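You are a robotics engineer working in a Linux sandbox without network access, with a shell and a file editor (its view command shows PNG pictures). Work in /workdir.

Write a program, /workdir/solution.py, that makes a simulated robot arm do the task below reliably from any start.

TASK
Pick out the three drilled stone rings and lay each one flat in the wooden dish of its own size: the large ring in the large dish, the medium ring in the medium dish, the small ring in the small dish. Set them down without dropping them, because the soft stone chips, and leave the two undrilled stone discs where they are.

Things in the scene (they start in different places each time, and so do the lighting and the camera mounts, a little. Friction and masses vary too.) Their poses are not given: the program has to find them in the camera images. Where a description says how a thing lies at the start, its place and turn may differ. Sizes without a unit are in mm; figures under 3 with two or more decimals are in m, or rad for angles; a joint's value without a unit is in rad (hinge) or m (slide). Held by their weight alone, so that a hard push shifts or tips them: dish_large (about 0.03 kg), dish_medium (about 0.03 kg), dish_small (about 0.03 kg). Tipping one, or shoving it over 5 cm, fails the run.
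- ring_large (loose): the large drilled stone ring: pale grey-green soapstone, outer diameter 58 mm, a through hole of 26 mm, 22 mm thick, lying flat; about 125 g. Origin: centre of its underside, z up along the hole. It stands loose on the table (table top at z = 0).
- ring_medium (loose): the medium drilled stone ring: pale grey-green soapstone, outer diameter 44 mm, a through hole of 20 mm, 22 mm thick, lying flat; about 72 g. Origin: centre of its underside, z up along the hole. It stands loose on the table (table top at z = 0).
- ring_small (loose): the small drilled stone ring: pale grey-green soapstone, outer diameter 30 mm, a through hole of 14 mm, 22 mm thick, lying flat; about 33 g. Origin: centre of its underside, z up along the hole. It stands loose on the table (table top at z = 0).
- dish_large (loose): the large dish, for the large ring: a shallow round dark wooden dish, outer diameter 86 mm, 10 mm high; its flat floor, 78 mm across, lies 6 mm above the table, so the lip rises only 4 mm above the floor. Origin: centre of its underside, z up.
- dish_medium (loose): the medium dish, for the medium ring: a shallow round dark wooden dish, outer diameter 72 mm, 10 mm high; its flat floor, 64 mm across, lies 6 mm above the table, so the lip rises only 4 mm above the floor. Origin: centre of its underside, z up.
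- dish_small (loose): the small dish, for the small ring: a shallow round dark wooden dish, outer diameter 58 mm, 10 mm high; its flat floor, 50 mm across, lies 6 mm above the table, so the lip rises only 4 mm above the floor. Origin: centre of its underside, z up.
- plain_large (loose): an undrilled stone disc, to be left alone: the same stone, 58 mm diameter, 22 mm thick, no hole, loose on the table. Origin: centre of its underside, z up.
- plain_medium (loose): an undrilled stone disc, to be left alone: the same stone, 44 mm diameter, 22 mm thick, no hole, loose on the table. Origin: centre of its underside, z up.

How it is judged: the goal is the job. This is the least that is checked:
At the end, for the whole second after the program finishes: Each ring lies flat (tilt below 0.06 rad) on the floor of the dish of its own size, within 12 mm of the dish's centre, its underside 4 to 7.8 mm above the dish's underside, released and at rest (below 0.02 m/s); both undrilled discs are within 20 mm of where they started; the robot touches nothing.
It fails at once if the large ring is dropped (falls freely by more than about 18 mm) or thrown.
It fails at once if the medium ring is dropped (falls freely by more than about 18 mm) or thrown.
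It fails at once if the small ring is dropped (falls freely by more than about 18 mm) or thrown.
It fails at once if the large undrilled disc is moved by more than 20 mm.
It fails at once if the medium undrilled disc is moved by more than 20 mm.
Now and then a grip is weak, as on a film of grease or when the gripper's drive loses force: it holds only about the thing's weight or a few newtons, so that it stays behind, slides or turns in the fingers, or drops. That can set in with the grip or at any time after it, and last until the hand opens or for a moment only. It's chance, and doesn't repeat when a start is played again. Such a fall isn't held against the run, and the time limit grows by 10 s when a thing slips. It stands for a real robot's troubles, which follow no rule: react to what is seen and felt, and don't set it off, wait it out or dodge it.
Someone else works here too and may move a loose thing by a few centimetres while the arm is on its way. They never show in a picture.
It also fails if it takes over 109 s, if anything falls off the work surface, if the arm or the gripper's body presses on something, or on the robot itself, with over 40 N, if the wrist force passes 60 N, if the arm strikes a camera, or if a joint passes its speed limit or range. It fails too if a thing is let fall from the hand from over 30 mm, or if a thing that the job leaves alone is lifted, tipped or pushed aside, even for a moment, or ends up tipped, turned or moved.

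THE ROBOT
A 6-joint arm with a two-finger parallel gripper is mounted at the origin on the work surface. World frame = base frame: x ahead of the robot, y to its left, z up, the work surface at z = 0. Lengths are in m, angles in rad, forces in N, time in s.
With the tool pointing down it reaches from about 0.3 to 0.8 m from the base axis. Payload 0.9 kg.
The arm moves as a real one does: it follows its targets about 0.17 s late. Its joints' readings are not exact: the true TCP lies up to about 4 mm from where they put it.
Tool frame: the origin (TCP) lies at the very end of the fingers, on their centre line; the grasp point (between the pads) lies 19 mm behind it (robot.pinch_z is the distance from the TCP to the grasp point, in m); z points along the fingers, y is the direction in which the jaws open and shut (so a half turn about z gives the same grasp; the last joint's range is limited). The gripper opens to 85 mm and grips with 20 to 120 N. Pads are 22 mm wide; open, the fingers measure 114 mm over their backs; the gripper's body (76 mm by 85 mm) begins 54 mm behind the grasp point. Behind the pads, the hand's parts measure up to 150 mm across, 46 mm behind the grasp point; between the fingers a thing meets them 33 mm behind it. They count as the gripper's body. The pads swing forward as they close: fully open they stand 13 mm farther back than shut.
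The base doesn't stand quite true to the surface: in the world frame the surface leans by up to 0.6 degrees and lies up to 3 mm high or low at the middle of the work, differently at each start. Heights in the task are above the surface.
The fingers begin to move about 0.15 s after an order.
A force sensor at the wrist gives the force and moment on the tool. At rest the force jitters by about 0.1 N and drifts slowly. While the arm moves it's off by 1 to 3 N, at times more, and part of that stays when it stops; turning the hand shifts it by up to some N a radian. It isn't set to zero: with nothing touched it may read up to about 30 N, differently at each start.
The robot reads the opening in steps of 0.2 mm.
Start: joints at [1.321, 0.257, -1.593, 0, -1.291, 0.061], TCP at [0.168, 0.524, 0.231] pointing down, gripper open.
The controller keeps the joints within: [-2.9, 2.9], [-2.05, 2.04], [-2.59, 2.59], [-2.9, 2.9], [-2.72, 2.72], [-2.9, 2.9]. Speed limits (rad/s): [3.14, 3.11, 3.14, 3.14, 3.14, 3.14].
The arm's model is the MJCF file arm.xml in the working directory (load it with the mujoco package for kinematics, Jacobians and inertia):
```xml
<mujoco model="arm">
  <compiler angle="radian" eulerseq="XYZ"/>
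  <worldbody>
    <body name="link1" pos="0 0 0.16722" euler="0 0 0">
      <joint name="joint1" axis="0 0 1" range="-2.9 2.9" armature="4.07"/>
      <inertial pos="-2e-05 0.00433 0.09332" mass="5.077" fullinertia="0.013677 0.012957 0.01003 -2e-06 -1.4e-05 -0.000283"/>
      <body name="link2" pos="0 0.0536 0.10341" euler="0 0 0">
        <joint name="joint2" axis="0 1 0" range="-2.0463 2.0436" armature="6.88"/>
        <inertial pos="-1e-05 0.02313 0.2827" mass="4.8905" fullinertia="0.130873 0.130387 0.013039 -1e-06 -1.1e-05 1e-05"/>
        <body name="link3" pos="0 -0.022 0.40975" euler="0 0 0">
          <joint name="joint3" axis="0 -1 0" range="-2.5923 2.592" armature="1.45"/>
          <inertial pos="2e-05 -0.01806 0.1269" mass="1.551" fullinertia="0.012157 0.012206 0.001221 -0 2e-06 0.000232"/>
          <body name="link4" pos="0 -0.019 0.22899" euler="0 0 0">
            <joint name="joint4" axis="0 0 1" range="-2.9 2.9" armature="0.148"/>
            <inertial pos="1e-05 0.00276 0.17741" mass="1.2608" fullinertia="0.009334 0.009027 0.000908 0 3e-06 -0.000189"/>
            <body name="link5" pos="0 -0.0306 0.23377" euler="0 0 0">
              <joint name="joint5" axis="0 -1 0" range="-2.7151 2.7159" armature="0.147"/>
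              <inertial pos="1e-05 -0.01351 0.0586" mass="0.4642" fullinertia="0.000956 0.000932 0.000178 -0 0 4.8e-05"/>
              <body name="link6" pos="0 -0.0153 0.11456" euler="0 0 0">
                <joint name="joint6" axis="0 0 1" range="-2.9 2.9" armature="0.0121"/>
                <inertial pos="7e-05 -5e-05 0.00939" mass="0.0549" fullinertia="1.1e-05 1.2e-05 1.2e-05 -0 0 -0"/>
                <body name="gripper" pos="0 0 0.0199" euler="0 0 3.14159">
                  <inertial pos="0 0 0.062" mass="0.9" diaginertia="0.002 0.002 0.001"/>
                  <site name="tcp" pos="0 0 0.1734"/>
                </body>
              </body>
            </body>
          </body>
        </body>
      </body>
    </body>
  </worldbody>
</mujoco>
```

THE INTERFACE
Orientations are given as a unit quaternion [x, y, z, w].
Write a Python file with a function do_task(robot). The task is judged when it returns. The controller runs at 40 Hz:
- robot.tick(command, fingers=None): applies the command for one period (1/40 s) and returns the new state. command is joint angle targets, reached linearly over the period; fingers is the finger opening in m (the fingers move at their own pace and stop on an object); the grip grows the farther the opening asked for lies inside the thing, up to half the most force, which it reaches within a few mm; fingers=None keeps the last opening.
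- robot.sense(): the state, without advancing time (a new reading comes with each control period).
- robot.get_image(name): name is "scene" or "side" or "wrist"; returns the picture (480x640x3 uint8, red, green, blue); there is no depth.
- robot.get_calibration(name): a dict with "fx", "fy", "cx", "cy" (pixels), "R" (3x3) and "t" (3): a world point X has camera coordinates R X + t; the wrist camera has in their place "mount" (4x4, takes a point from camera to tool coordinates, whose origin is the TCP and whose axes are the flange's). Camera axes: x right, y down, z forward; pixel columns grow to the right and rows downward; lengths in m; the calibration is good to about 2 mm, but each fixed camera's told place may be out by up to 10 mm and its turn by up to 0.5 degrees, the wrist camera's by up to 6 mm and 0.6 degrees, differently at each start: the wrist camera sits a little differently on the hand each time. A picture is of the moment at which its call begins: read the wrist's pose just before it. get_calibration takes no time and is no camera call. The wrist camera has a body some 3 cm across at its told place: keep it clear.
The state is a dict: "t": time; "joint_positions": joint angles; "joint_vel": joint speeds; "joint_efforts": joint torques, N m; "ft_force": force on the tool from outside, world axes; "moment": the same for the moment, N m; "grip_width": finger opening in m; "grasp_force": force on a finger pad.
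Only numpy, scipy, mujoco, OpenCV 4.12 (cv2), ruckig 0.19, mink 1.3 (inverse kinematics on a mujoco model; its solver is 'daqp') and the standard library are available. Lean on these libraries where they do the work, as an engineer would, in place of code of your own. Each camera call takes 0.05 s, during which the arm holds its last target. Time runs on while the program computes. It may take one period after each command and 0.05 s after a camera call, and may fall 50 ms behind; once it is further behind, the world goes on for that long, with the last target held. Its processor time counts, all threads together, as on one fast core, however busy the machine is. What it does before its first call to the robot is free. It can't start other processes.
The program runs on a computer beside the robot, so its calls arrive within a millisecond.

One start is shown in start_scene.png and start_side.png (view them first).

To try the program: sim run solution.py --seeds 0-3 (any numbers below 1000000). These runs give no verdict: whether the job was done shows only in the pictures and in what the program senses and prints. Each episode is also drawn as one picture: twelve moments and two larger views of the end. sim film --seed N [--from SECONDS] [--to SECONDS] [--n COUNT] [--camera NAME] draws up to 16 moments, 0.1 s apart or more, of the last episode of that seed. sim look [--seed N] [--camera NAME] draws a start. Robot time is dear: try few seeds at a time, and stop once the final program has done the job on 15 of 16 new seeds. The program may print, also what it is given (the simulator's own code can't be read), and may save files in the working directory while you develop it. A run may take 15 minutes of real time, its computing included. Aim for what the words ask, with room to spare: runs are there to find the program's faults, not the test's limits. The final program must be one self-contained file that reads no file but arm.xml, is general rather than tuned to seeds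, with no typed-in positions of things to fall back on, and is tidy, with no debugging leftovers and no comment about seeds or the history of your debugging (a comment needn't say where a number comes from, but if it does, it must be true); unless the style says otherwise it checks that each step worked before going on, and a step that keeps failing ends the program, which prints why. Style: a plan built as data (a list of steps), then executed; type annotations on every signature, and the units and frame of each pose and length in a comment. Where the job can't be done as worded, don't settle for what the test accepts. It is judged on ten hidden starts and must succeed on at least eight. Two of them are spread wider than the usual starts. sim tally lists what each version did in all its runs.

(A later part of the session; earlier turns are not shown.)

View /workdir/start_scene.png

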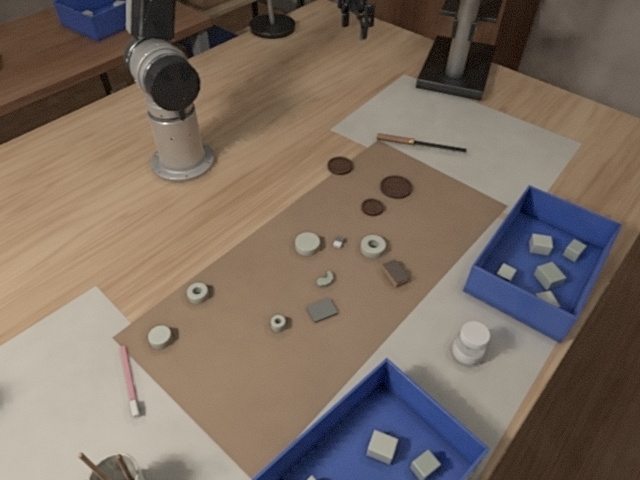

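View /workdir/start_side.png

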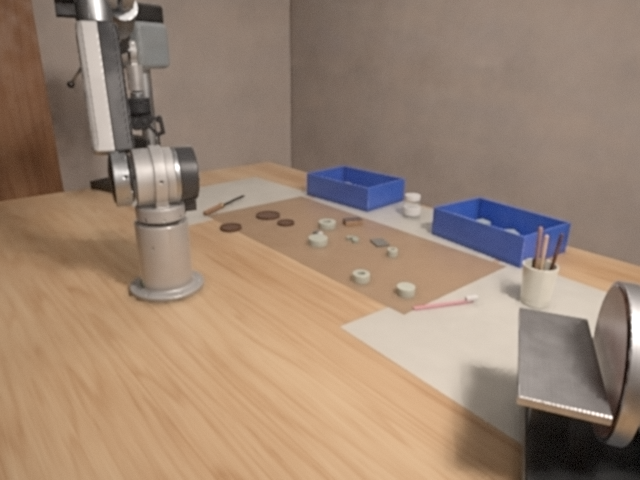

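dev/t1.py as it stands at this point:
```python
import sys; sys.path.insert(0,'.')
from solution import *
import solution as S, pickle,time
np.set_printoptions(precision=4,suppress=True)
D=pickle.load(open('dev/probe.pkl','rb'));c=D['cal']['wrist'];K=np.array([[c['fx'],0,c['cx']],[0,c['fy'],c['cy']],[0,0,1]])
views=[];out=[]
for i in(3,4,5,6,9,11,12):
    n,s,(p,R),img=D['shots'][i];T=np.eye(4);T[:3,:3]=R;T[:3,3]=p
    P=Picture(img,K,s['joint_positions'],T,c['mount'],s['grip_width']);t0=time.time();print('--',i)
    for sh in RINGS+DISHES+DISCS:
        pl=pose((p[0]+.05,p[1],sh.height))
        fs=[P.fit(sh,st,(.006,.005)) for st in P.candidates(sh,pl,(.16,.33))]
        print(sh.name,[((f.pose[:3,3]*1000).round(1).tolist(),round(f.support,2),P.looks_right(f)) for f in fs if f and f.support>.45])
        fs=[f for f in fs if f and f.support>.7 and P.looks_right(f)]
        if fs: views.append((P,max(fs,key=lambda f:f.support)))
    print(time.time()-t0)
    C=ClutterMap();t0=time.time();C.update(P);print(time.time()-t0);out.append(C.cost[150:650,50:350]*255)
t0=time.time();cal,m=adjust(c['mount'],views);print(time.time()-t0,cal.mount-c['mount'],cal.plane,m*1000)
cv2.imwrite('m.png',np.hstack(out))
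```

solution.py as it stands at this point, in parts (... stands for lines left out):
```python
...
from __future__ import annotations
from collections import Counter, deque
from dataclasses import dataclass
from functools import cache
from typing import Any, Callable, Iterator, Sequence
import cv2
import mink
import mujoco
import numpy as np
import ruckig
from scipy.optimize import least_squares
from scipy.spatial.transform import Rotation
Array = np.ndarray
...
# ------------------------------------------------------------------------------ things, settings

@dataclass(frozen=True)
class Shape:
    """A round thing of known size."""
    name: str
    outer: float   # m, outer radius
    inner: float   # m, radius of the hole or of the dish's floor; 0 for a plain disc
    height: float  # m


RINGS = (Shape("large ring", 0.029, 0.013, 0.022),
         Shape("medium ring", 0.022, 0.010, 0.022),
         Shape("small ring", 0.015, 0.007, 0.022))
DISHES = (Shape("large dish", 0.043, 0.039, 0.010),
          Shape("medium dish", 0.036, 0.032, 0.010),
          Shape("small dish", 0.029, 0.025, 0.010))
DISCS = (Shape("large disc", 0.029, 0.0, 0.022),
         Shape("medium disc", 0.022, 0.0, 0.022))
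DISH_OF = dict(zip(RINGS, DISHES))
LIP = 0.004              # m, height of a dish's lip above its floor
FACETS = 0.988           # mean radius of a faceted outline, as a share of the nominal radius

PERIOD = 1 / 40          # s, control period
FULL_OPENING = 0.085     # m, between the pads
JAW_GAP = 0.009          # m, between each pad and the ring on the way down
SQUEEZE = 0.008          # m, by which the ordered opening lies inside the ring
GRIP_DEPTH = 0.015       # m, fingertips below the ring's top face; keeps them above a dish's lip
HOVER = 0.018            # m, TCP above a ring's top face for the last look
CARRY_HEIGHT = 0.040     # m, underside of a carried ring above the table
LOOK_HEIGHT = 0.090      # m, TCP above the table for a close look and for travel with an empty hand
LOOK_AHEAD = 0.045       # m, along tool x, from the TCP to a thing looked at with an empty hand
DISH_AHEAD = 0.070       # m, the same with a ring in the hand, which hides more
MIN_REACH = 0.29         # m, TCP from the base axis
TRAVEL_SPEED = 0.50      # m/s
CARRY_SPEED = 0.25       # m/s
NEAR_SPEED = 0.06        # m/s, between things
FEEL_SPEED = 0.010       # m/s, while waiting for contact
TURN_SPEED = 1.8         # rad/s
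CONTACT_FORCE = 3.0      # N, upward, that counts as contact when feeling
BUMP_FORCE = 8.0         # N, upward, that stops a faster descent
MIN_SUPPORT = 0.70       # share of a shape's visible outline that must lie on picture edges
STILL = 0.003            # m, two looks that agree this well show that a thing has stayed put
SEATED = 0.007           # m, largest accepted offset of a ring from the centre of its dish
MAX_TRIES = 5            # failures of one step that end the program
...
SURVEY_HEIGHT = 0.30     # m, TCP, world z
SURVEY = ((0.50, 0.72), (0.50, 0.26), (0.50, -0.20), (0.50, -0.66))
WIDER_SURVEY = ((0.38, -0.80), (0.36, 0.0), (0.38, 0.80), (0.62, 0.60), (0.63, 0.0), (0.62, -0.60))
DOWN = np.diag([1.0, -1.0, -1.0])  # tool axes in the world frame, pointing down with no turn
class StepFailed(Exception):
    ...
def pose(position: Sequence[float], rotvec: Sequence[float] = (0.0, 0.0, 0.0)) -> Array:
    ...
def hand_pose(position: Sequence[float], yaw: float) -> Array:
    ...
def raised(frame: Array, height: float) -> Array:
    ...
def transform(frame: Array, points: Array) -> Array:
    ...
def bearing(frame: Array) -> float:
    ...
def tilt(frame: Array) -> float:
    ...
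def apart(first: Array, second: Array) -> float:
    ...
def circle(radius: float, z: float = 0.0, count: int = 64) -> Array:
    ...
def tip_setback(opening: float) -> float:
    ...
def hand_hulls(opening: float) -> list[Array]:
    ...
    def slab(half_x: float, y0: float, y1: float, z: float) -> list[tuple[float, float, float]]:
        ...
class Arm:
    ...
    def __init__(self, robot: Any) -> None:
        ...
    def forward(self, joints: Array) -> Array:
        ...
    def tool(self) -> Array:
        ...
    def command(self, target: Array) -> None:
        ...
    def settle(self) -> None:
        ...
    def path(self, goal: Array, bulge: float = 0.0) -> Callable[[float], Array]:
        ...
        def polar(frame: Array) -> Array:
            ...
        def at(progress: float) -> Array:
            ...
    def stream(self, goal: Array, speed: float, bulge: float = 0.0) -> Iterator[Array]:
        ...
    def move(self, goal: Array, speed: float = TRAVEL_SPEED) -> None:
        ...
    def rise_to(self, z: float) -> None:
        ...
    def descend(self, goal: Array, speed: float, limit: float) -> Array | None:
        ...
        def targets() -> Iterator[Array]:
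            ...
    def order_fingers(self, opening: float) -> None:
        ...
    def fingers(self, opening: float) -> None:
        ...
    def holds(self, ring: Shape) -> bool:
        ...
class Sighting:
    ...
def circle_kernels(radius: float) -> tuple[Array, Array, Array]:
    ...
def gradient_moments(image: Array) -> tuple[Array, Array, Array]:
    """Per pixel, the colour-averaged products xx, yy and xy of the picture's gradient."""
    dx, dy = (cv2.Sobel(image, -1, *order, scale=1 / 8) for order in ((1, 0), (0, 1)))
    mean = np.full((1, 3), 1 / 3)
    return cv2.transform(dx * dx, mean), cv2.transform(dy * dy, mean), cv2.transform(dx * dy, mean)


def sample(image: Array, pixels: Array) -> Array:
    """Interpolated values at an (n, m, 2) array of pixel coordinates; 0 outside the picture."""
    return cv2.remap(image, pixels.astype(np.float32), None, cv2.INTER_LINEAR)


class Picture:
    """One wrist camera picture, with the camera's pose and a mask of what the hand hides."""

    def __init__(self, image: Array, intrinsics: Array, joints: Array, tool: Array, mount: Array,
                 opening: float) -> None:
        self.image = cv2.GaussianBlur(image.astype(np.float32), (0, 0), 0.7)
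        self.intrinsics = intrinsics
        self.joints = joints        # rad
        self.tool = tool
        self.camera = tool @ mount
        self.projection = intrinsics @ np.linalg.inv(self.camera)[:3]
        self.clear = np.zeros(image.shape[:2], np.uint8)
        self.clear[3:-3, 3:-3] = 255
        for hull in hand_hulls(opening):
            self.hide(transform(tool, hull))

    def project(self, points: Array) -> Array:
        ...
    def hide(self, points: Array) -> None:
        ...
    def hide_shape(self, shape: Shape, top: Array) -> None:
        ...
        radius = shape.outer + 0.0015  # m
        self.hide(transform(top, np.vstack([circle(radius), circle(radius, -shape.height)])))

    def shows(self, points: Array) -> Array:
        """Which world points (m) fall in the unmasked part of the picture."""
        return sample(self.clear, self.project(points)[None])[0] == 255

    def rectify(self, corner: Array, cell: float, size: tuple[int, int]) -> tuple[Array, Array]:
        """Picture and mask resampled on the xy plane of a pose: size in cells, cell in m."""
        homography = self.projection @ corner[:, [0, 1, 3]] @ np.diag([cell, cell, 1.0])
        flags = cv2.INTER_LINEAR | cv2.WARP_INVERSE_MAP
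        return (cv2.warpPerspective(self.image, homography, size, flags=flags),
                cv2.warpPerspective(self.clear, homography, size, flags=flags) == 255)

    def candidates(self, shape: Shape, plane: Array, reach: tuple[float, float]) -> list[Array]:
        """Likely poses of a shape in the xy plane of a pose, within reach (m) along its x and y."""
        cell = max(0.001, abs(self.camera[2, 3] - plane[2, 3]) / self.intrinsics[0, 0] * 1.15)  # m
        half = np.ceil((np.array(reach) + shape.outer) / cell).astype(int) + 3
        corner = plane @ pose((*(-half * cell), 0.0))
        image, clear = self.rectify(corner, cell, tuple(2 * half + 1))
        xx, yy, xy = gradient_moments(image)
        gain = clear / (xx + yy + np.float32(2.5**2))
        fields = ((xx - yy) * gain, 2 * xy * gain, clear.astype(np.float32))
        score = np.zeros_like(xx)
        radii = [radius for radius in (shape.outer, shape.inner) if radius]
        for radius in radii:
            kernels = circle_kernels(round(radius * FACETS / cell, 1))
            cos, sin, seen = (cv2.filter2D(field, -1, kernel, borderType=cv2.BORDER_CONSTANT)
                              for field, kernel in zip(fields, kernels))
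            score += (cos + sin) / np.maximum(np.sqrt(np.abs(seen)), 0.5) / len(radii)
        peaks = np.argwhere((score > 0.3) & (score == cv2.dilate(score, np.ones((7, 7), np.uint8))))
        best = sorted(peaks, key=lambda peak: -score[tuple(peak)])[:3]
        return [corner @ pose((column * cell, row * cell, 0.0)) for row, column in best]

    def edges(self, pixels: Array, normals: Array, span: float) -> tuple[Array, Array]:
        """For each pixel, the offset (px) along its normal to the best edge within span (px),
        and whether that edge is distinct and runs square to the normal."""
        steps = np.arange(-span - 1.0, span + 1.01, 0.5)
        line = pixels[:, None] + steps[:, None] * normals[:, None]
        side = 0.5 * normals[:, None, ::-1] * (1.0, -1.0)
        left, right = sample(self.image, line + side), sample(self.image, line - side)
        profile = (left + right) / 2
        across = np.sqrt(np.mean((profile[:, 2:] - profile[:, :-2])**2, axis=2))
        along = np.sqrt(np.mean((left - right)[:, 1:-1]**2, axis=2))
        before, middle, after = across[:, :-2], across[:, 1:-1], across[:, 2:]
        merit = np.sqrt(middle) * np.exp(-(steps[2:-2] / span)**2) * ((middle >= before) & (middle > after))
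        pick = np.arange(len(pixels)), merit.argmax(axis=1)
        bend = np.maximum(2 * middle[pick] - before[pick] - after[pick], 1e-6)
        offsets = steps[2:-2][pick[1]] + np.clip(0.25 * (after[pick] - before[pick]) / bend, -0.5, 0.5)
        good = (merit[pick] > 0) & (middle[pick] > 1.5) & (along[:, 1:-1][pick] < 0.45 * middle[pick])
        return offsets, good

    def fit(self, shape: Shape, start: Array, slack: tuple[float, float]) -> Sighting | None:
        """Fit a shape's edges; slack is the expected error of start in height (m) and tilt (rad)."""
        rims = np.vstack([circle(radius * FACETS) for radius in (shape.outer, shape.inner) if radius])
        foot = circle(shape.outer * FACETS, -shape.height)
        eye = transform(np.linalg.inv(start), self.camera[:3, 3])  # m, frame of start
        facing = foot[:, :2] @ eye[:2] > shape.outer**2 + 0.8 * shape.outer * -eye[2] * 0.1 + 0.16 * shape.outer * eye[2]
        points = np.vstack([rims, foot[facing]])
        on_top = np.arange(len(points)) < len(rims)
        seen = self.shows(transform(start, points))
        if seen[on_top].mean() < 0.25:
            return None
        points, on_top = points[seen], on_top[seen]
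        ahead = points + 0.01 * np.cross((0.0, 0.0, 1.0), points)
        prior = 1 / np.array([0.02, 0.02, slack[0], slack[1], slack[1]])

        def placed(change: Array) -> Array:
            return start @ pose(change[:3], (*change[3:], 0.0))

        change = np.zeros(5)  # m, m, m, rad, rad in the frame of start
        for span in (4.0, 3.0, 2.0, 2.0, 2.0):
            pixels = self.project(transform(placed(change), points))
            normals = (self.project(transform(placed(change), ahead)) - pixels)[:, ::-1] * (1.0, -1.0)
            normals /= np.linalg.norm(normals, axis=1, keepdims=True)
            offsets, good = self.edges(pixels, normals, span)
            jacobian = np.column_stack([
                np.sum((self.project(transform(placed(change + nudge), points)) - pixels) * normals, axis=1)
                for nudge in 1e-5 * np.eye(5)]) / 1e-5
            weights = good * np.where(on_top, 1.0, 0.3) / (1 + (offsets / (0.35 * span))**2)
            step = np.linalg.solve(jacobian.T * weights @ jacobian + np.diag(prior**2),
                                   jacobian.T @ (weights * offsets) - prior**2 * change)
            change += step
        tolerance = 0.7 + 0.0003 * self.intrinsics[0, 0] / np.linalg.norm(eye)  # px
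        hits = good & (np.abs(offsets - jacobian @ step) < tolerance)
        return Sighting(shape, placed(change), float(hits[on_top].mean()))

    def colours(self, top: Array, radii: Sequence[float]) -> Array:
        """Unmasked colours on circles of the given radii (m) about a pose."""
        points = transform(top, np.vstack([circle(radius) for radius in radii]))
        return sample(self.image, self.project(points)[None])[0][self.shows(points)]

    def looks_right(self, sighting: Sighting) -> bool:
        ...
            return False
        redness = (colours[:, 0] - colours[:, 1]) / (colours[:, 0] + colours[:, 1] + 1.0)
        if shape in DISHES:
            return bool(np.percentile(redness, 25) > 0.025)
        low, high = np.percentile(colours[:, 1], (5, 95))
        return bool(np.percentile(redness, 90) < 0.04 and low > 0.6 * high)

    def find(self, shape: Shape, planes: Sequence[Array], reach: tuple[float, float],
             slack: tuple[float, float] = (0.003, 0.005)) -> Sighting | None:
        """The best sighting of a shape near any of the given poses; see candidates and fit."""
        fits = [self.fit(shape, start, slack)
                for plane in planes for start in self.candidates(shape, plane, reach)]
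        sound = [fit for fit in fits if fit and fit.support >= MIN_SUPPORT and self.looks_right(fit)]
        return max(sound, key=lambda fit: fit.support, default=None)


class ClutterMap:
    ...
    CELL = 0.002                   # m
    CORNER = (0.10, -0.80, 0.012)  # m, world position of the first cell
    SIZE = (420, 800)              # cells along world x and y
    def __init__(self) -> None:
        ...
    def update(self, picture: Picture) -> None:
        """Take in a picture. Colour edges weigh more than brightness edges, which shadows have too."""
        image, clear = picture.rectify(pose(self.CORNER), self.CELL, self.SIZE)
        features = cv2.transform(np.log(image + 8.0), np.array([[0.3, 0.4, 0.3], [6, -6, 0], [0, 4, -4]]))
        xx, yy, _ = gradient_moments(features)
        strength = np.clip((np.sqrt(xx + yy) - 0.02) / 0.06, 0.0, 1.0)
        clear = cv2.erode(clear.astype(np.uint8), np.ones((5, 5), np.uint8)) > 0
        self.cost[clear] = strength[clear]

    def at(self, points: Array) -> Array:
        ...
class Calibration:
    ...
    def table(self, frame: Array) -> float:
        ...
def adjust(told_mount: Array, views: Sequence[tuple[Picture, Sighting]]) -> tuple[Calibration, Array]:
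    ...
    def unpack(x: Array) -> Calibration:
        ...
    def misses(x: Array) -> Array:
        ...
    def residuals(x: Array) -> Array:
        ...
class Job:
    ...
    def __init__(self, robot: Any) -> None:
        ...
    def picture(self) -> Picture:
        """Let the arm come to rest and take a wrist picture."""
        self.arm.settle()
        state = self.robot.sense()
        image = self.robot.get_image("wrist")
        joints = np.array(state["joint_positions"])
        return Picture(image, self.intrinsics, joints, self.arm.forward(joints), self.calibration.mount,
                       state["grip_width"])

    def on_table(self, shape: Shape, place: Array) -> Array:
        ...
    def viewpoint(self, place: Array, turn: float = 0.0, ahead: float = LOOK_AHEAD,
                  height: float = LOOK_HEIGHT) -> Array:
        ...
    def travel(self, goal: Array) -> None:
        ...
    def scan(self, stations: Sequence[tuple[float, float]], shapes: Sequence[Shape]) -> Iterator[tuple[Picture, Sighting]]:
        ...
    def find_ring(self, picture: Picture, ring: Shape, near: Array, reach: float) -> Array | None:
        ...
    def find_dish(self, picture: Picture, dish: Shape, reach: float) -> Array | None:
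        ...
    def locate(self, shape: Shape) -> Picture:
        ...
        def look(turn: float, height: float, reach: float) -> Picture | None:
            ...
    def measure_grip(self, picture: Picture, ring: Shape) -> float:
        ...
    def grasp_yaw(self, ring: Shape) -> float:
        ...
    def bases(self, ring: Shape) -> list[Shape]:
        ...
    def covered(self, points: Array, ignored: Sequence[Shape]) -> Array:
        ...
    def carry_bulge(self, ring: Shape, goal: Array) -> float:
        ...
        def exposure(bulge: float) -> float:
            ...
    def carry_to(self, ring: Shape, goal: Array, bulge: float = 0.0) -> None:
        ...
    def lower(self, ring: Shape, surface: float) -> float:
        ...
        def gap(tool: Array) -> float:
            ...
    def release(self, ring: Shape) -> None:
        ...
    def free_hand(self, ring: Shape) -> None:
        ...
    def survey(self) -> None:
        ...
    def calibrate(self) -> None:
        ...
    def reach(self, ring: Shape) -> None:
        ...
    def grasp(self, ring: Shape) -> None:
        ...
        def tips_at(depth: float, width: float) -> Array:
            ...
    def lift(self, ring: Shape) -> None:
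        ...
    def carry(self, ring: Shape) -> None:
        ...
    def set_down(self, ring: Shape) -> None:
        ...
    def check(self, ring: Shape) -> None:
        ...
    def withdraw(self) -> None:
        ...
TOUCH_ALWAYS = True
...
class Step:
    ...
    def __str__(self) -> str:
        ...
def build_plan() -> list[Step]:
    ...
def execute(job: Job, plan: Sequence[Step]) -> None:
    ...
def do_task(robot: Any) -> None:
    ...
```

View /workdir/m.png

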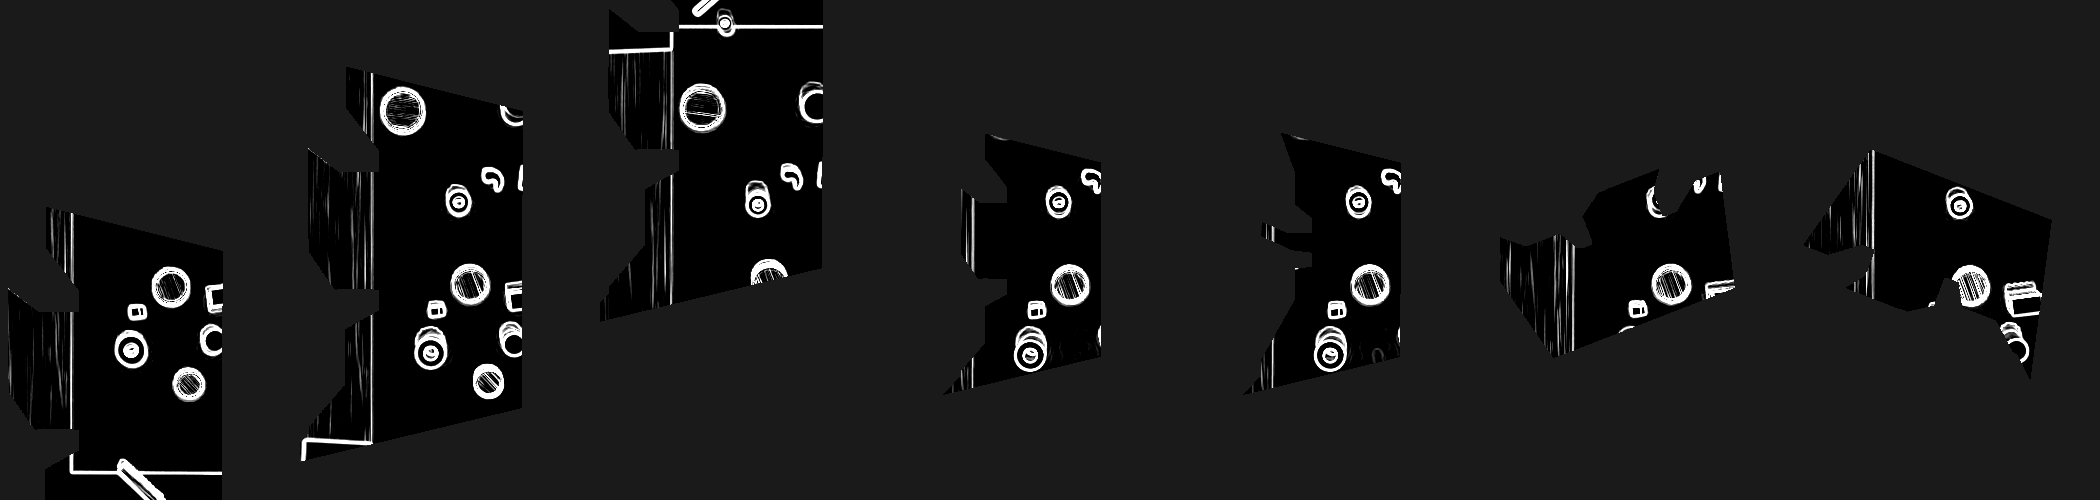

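```bash
cd /workdir; cat > dev/t2.py <<'E'
import sys; sys.path.insert(0,'.')
from solution import *
import pickle
D=pickle.load(open('dev/probe.pkl','rb'));c=D['cal']['wrist'];K=np.array([[c['fx'],0,c['cx']],[0,c['fy'],c['cy']],[0,0,1]])
rows=[]
for i,sh,p0 in((3,1,(.5413,.0759)),(3,2,(.576,.2665)),(4,2,(.575,.258)),(5,0,(.4044,-.2844)),(6,1,(.5397,.0689)),(12,1,(.541,.0733))):
    n,s,(p,R),img=D['shots'][i];T=np.eye(4);T[:3,:3]=R;T[:3,3]=p
    P=Picture(img,K,s['joint_positions'],T,c['mount'],s['grip_width']);P.image=img.astype(np.float32)
    im,_=P.rectify(pose((p0[0]-.06,p0[1]-.06,.01)),.0004,(300,300))
    L=np.log(im+4);f=L[...,0]-2*L[...,1]+L[...,2]
    g=np.clip(f*1000+60,0,255)[...,None].repeat(3,2)
    o=im[...,::-1].copy()
    for r in(DISHES[sh].outer,DISHES[sh].inner):
        for a in circle(r/.0004,count=24): cv2.circle(o,(int(150.5+a[0]),int(150.5+a[1])),1,(0,255,0),-1)
    rows.append(np.vstack([o,g]))
cv2.imwrite('m.png',np.hstack(rows).astype(np.uint8))
E
python dev/t2.py
```

View /workdir/m.png

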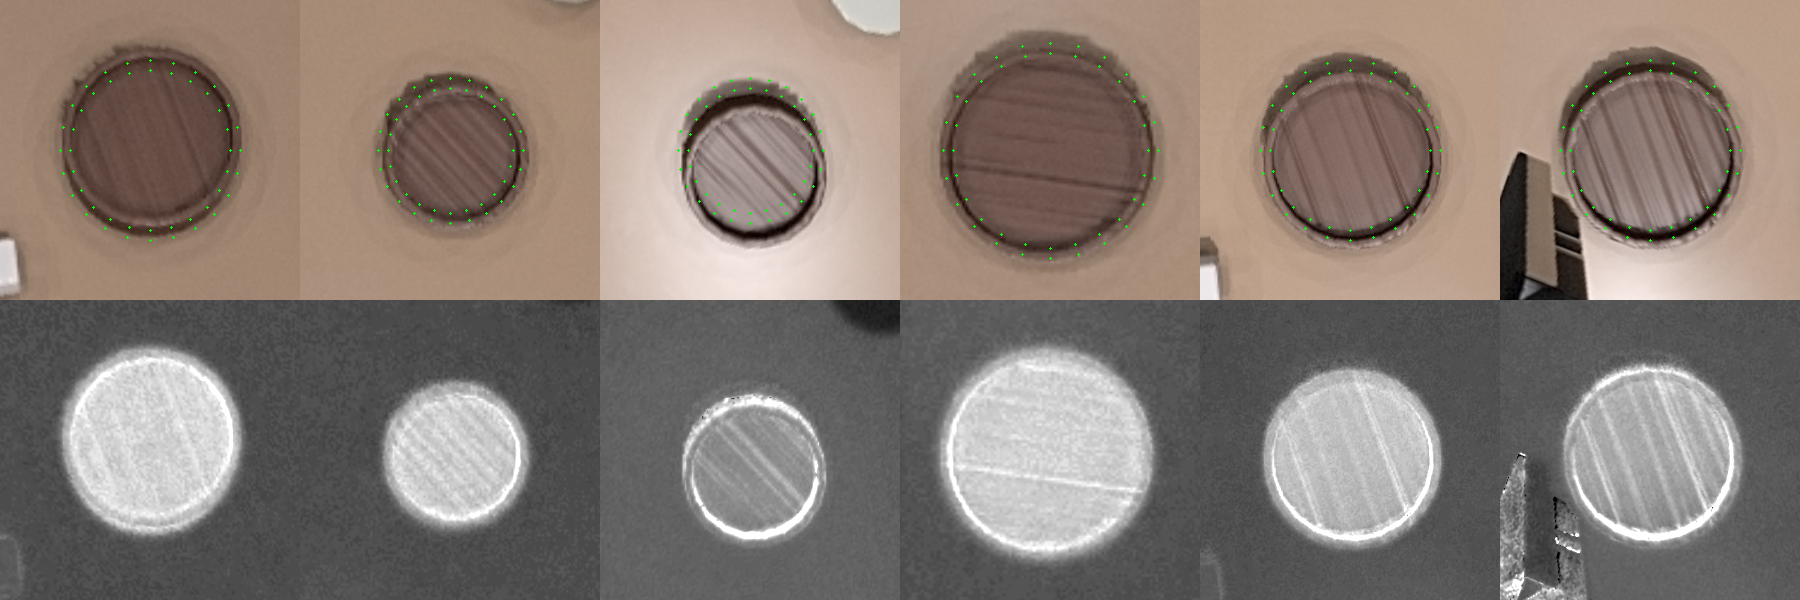

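```bash
cd /workdir; python - <<'E'
s=open('solution.py').read()
def rep(a,b):
    global s
    assert s.count(a)==1,(s.count(a),a); s=s.replace(a,b)
rep('''    """Per pixel, the colour-averaged products xx, yy and xy of the picture's gradient."""
    dx, dy = (cv2.Sobel(image, -1, *order, scale=1 / 8) for order in ((1, 0), (0, 1)))
    mean = np.full((1, 3), 1 / 3)
    return cv2.transform(dx * dx, mean), cv2.transform(dy * dy, mean), cv2.transform(dx * dy, mean)
''','''    """Per pixel, the channel-averaged products xx, yy and xy of an image's gradient."""
    dx, dy = (cv2.Sobel(image, -1, *order, scale=1 / 8) for order in ((1, 0), (0, 1)))
    channels = np.atleast_3d(image).shape[2]
    mean = np.full((1, channels), 1 / channels)
    return cv2.transform(dx * dx, mean), cv2.transform(dy * dy, mean), cv2.transform(dx * dy, mean)


def dark_wood(image: Array) -> Array:
    """Per pixel, 0..100 for how much redder its hue is than the table's; blind to shadows."""
    hue = cv2.transform(np.log(image + 4.0), np.array([[1.0, -2.0, 1.0]]))
    excess = cv2.GaussianBlur(hue, (0, 0), 0.7) - np.median(hue[:len(hue) // 2:4, ::4]) - 0.01
    return 100.0 * np.tanh(np.maximum(excess, 0.0) / 0.07)
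''')
rep('''        self.intrinsics = intrinsics
        self.joints = joints        # rad
''','''        self.wood = dark_wood(self.image)
        self.intrinsics = intrinsics
''')
rep('''image: Array, intrinsics: Array, joints: Array, tool: Array, mount: Array,
                 opening: float) -> None:''','''image: Array, intrinsics: Array, tool: Array, mount: Array, opening: float) -> None:''')
rep('''        joints = np.array(state["joint_positions"])
        return Picture(image, self.intrinsics, joints, self.arm.forward(joints), self.calibration.mount,
''','''        return Picture(image, self.intrinsics, self.arm.forward(state["joint_positions"]), self.calibration.mount,
''')
rep('''    def rectify(self, corner: Array, cell: float, size: tuple[int, int]) -> tuple[Array, Array]:
        """Picture and mask resampled''','''    def layer(self, shape: Shape) -> Array:
        """The image in which a shape's outline shows best."""
        return self.wood if shape in DISHES else self.image

    def rectify(self, image: Array, corner: Array, cell: float, size: tuple[int, int]) -> tuple[Array, Array]:
        """An image and the mask resampled''')
rep("cv2.warpPerspective(self.image, homography","cv2.warpPerspective(image, homography")
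rep("picture.rectify(pose(self.CORNER)","picture.rectify(picture.image, pose(self.CORNER)")
rep("self.rectify(corner, cell,","self.rectify(self.layer(shape), corner, cell,")
rep('''        radii = [radius for radius in (shape.outer, shape.inner) if radius]
        for radius in radii:
            kernels = circle_kernels(round(radius * FACETS / cell, 1))''','''        for radius in shape.rims:
            kernels = circle_kernels(round(radius / cell, 1))''')
rep("0.5) / len(radii)","0.5) / len(shape.rims)")
rep('''    inner: float   # m, radius of the hole or of the dish's floor; 0 for a plain disc
    height: float  # m
''','''    hole: float    # m, radius of the through hole, 0 if there is none
    height: float  # m

    @property
    def rims(self) -> list[float]:
        """Mean radii (m) of the edges of the top face, which is faceted."""
        return [0.988 * radius for radius in (self.outer, self.hole) if radius]
''')
rep("0.043, 0.039,","0.043, 0.0,");rep("0.036, 0.032,","0.036, 0.0,");rep("0.029, 0.025,","0.029, 0.0,")
rep("FACETS = 0.988           # mean radius of a faceted outline, as a share of the nominal radius\n","")
a=s.index("    def edges(self"); b=s.index("    def fit(self")
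edges=s[a:b]; s=s[:a]+s[b:]
edges="\n".join(l[4:] for l in edges.split("\n")).replace("def edges(self, ","def nearby_edges(image: Array, ").replace("self.image","image")
edges=edges.replace("left, right = sample(image, line + side), sample(image, line - side)","left, right = (np.atleast_3d(sample(image, line + shift)) for shift in (side, -side))")
rep("class Picture:",edges+"\nclass Picture:")
rep("self.edges(pixels, normals, span)","nearby_edges(self.layer(shape), pixels, normals, span)")
a=s.index("        rims = np.vstack([circle(radius * FACETS)"); b=s.index("        ahead = points + 0.01")
s=s[:a]+'''        eye = transform(np.linalg.inv(start), self.camera[:3, 3])  # m, frame of start
        rims = np.vstack([circle(radius) for radius in shape.rims])
        foot = circle(shape.rims[0], -shape.height)
        wall = shape.height * (foot[:, :2] @ eye[:2] / shape.outer - shape.outer) / eye[2]  # m, width seen
        if shape in DISHES:
            points, main = np.where(wall[:, None] > 0, foot, rims), np.ones(len(rims), bool)
        else:
            points = np.vstack([rims, foot[wall > 0.004]])
            main = np.arange(len(points)) < len(rims)
        seen = self.shows(transform(start, points))
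        if seen[main].mean() < 0.2:
            return None
        points, main = points[seen], main[seen]
'''+s[b:]
s=s.replace("on_top","main")
a=s.index("    def colours(self"); b=s.index("    def find(self, shape")
s=s[:a]+'''    def values(self, image: Array, top: Array, radii: Sequence[float]) -> Array:
        """An image's unmasked values on circles of the given radii (m) about a pose."""
        points = transform(top, np.vstack([circle(radius) for radius in radii]))
        return sample(image, self.project(points)[None])[0][self.shows(points)]

    def looks_right(self, sighting: Sighting) -> bool:
        """Whether the material fits: dark wood that ends at the outline, or plain grey-green stone."""
        shape, top = sighting.shape, sighting.pose
        if shape in DISHES:
            inside, outside = (self.values(self.wood, raised(top, -shape.height / 2), [shape.outer + step])
                               for step in (-0.005, 0.006))
            return bool(min(len(inside), len(outside)) >= 8 and np.median(inside) > np.median(outside) + 15)
        colours = self.values(self.image, top, np.linspace(shape.hole + 0.002, shape.outer - 0.002, 6))
        if len(colours) < 16:
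            return False
        redness = (colours[:, 0] - colours[:, 1]) / (colours[:, 0] + colours[:, 1] + 1.0)
        darkest, brightest = np.percentile(colours[:, 1], (5, 95))
        return bool(np.percentile(redness, 90) < 0.04 and darkest > 0.6 * brightest)

'''+s[b:]
open('solution.py','w').write(s)
E
sed -i "s/K,s\['joint_positions'\],T/K,T/" dev/t1.py; python dev/t1.py | grep -v -e ring -e disc
```

```text
-- 3
large dish []
medium dish [([541.7, 71.3, 13.0], 0.98, True)]
small dish [([576.6, 269.3, 21.2], 0.97, True)]
0.43880367279052734
0.03141975402832031
-- 4
large dish [([402.8, -283.7, 10.2], 1.0, True)]
medium dish [([540.0, 69.4, 17.8], 0.94, True)]
small dish [([575.2, 261.4, 15.6], 0.7, True)]
0.4386470317840576
0.02521061897277832
-- 5
large dish [([403.0, -283.1, 13.5], 1.0, True)]
medium dish [([537.4, 67.1, 5.1], 0.74, True)]
small dish []
0.4282083511352539
0.023905515670776367
-- 6
large dish []
medium dish [([540.1, 71.6, 13.9], 0.98, True)]
small dish []
0.5614688396453857
0.02228713035583496
-- 9
large dish []
medium dish [([540.0, 71.5, 14.3], 0.97, True)]
small dish []
0.5676863193511963
0.02516794204711914
-- 11
large dish []
medium dish [([543.4, 69.4, 13.4], 0.95, True)]
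small dish []
0.5763523578643799
0.02344512939453125
-- 12
large dish []
medium dish [([544.0, 79.2, 3.7], 0.79, True)]
small dish [([548.6, 79.1, 12.0], 0.48, True)]
0.5865576267242432
0.02468562126159668
0.025019407272338867 [[-0.0058 -0.0009  0.0032  0.0033]
 [-0.0001 -0.0021 -0.014   0.0027]
 [ 0.0129  0.0032  0.0008 -0.0001]
 [ 0.      0.      0.      0.    ]] [-0.0032  0.0049  0.0061] [0.2174 0.3816 1.0024 0.8279 0.6258 0.2805 0.3533 0.367  1.0379 0.5275
 0.7364 0.     0.3237 4.4085 0.     0.1767 0.1638 0.2509 0.1991 0.197
 0.2256 0.5108 0.2893 0.067  0.768  0.9678]
[ WARN:0@4.190] global loadsave.cpp:1063 imwrite_ Unsupported depth image for selected encoder is fallbacked to CV_8U.
```

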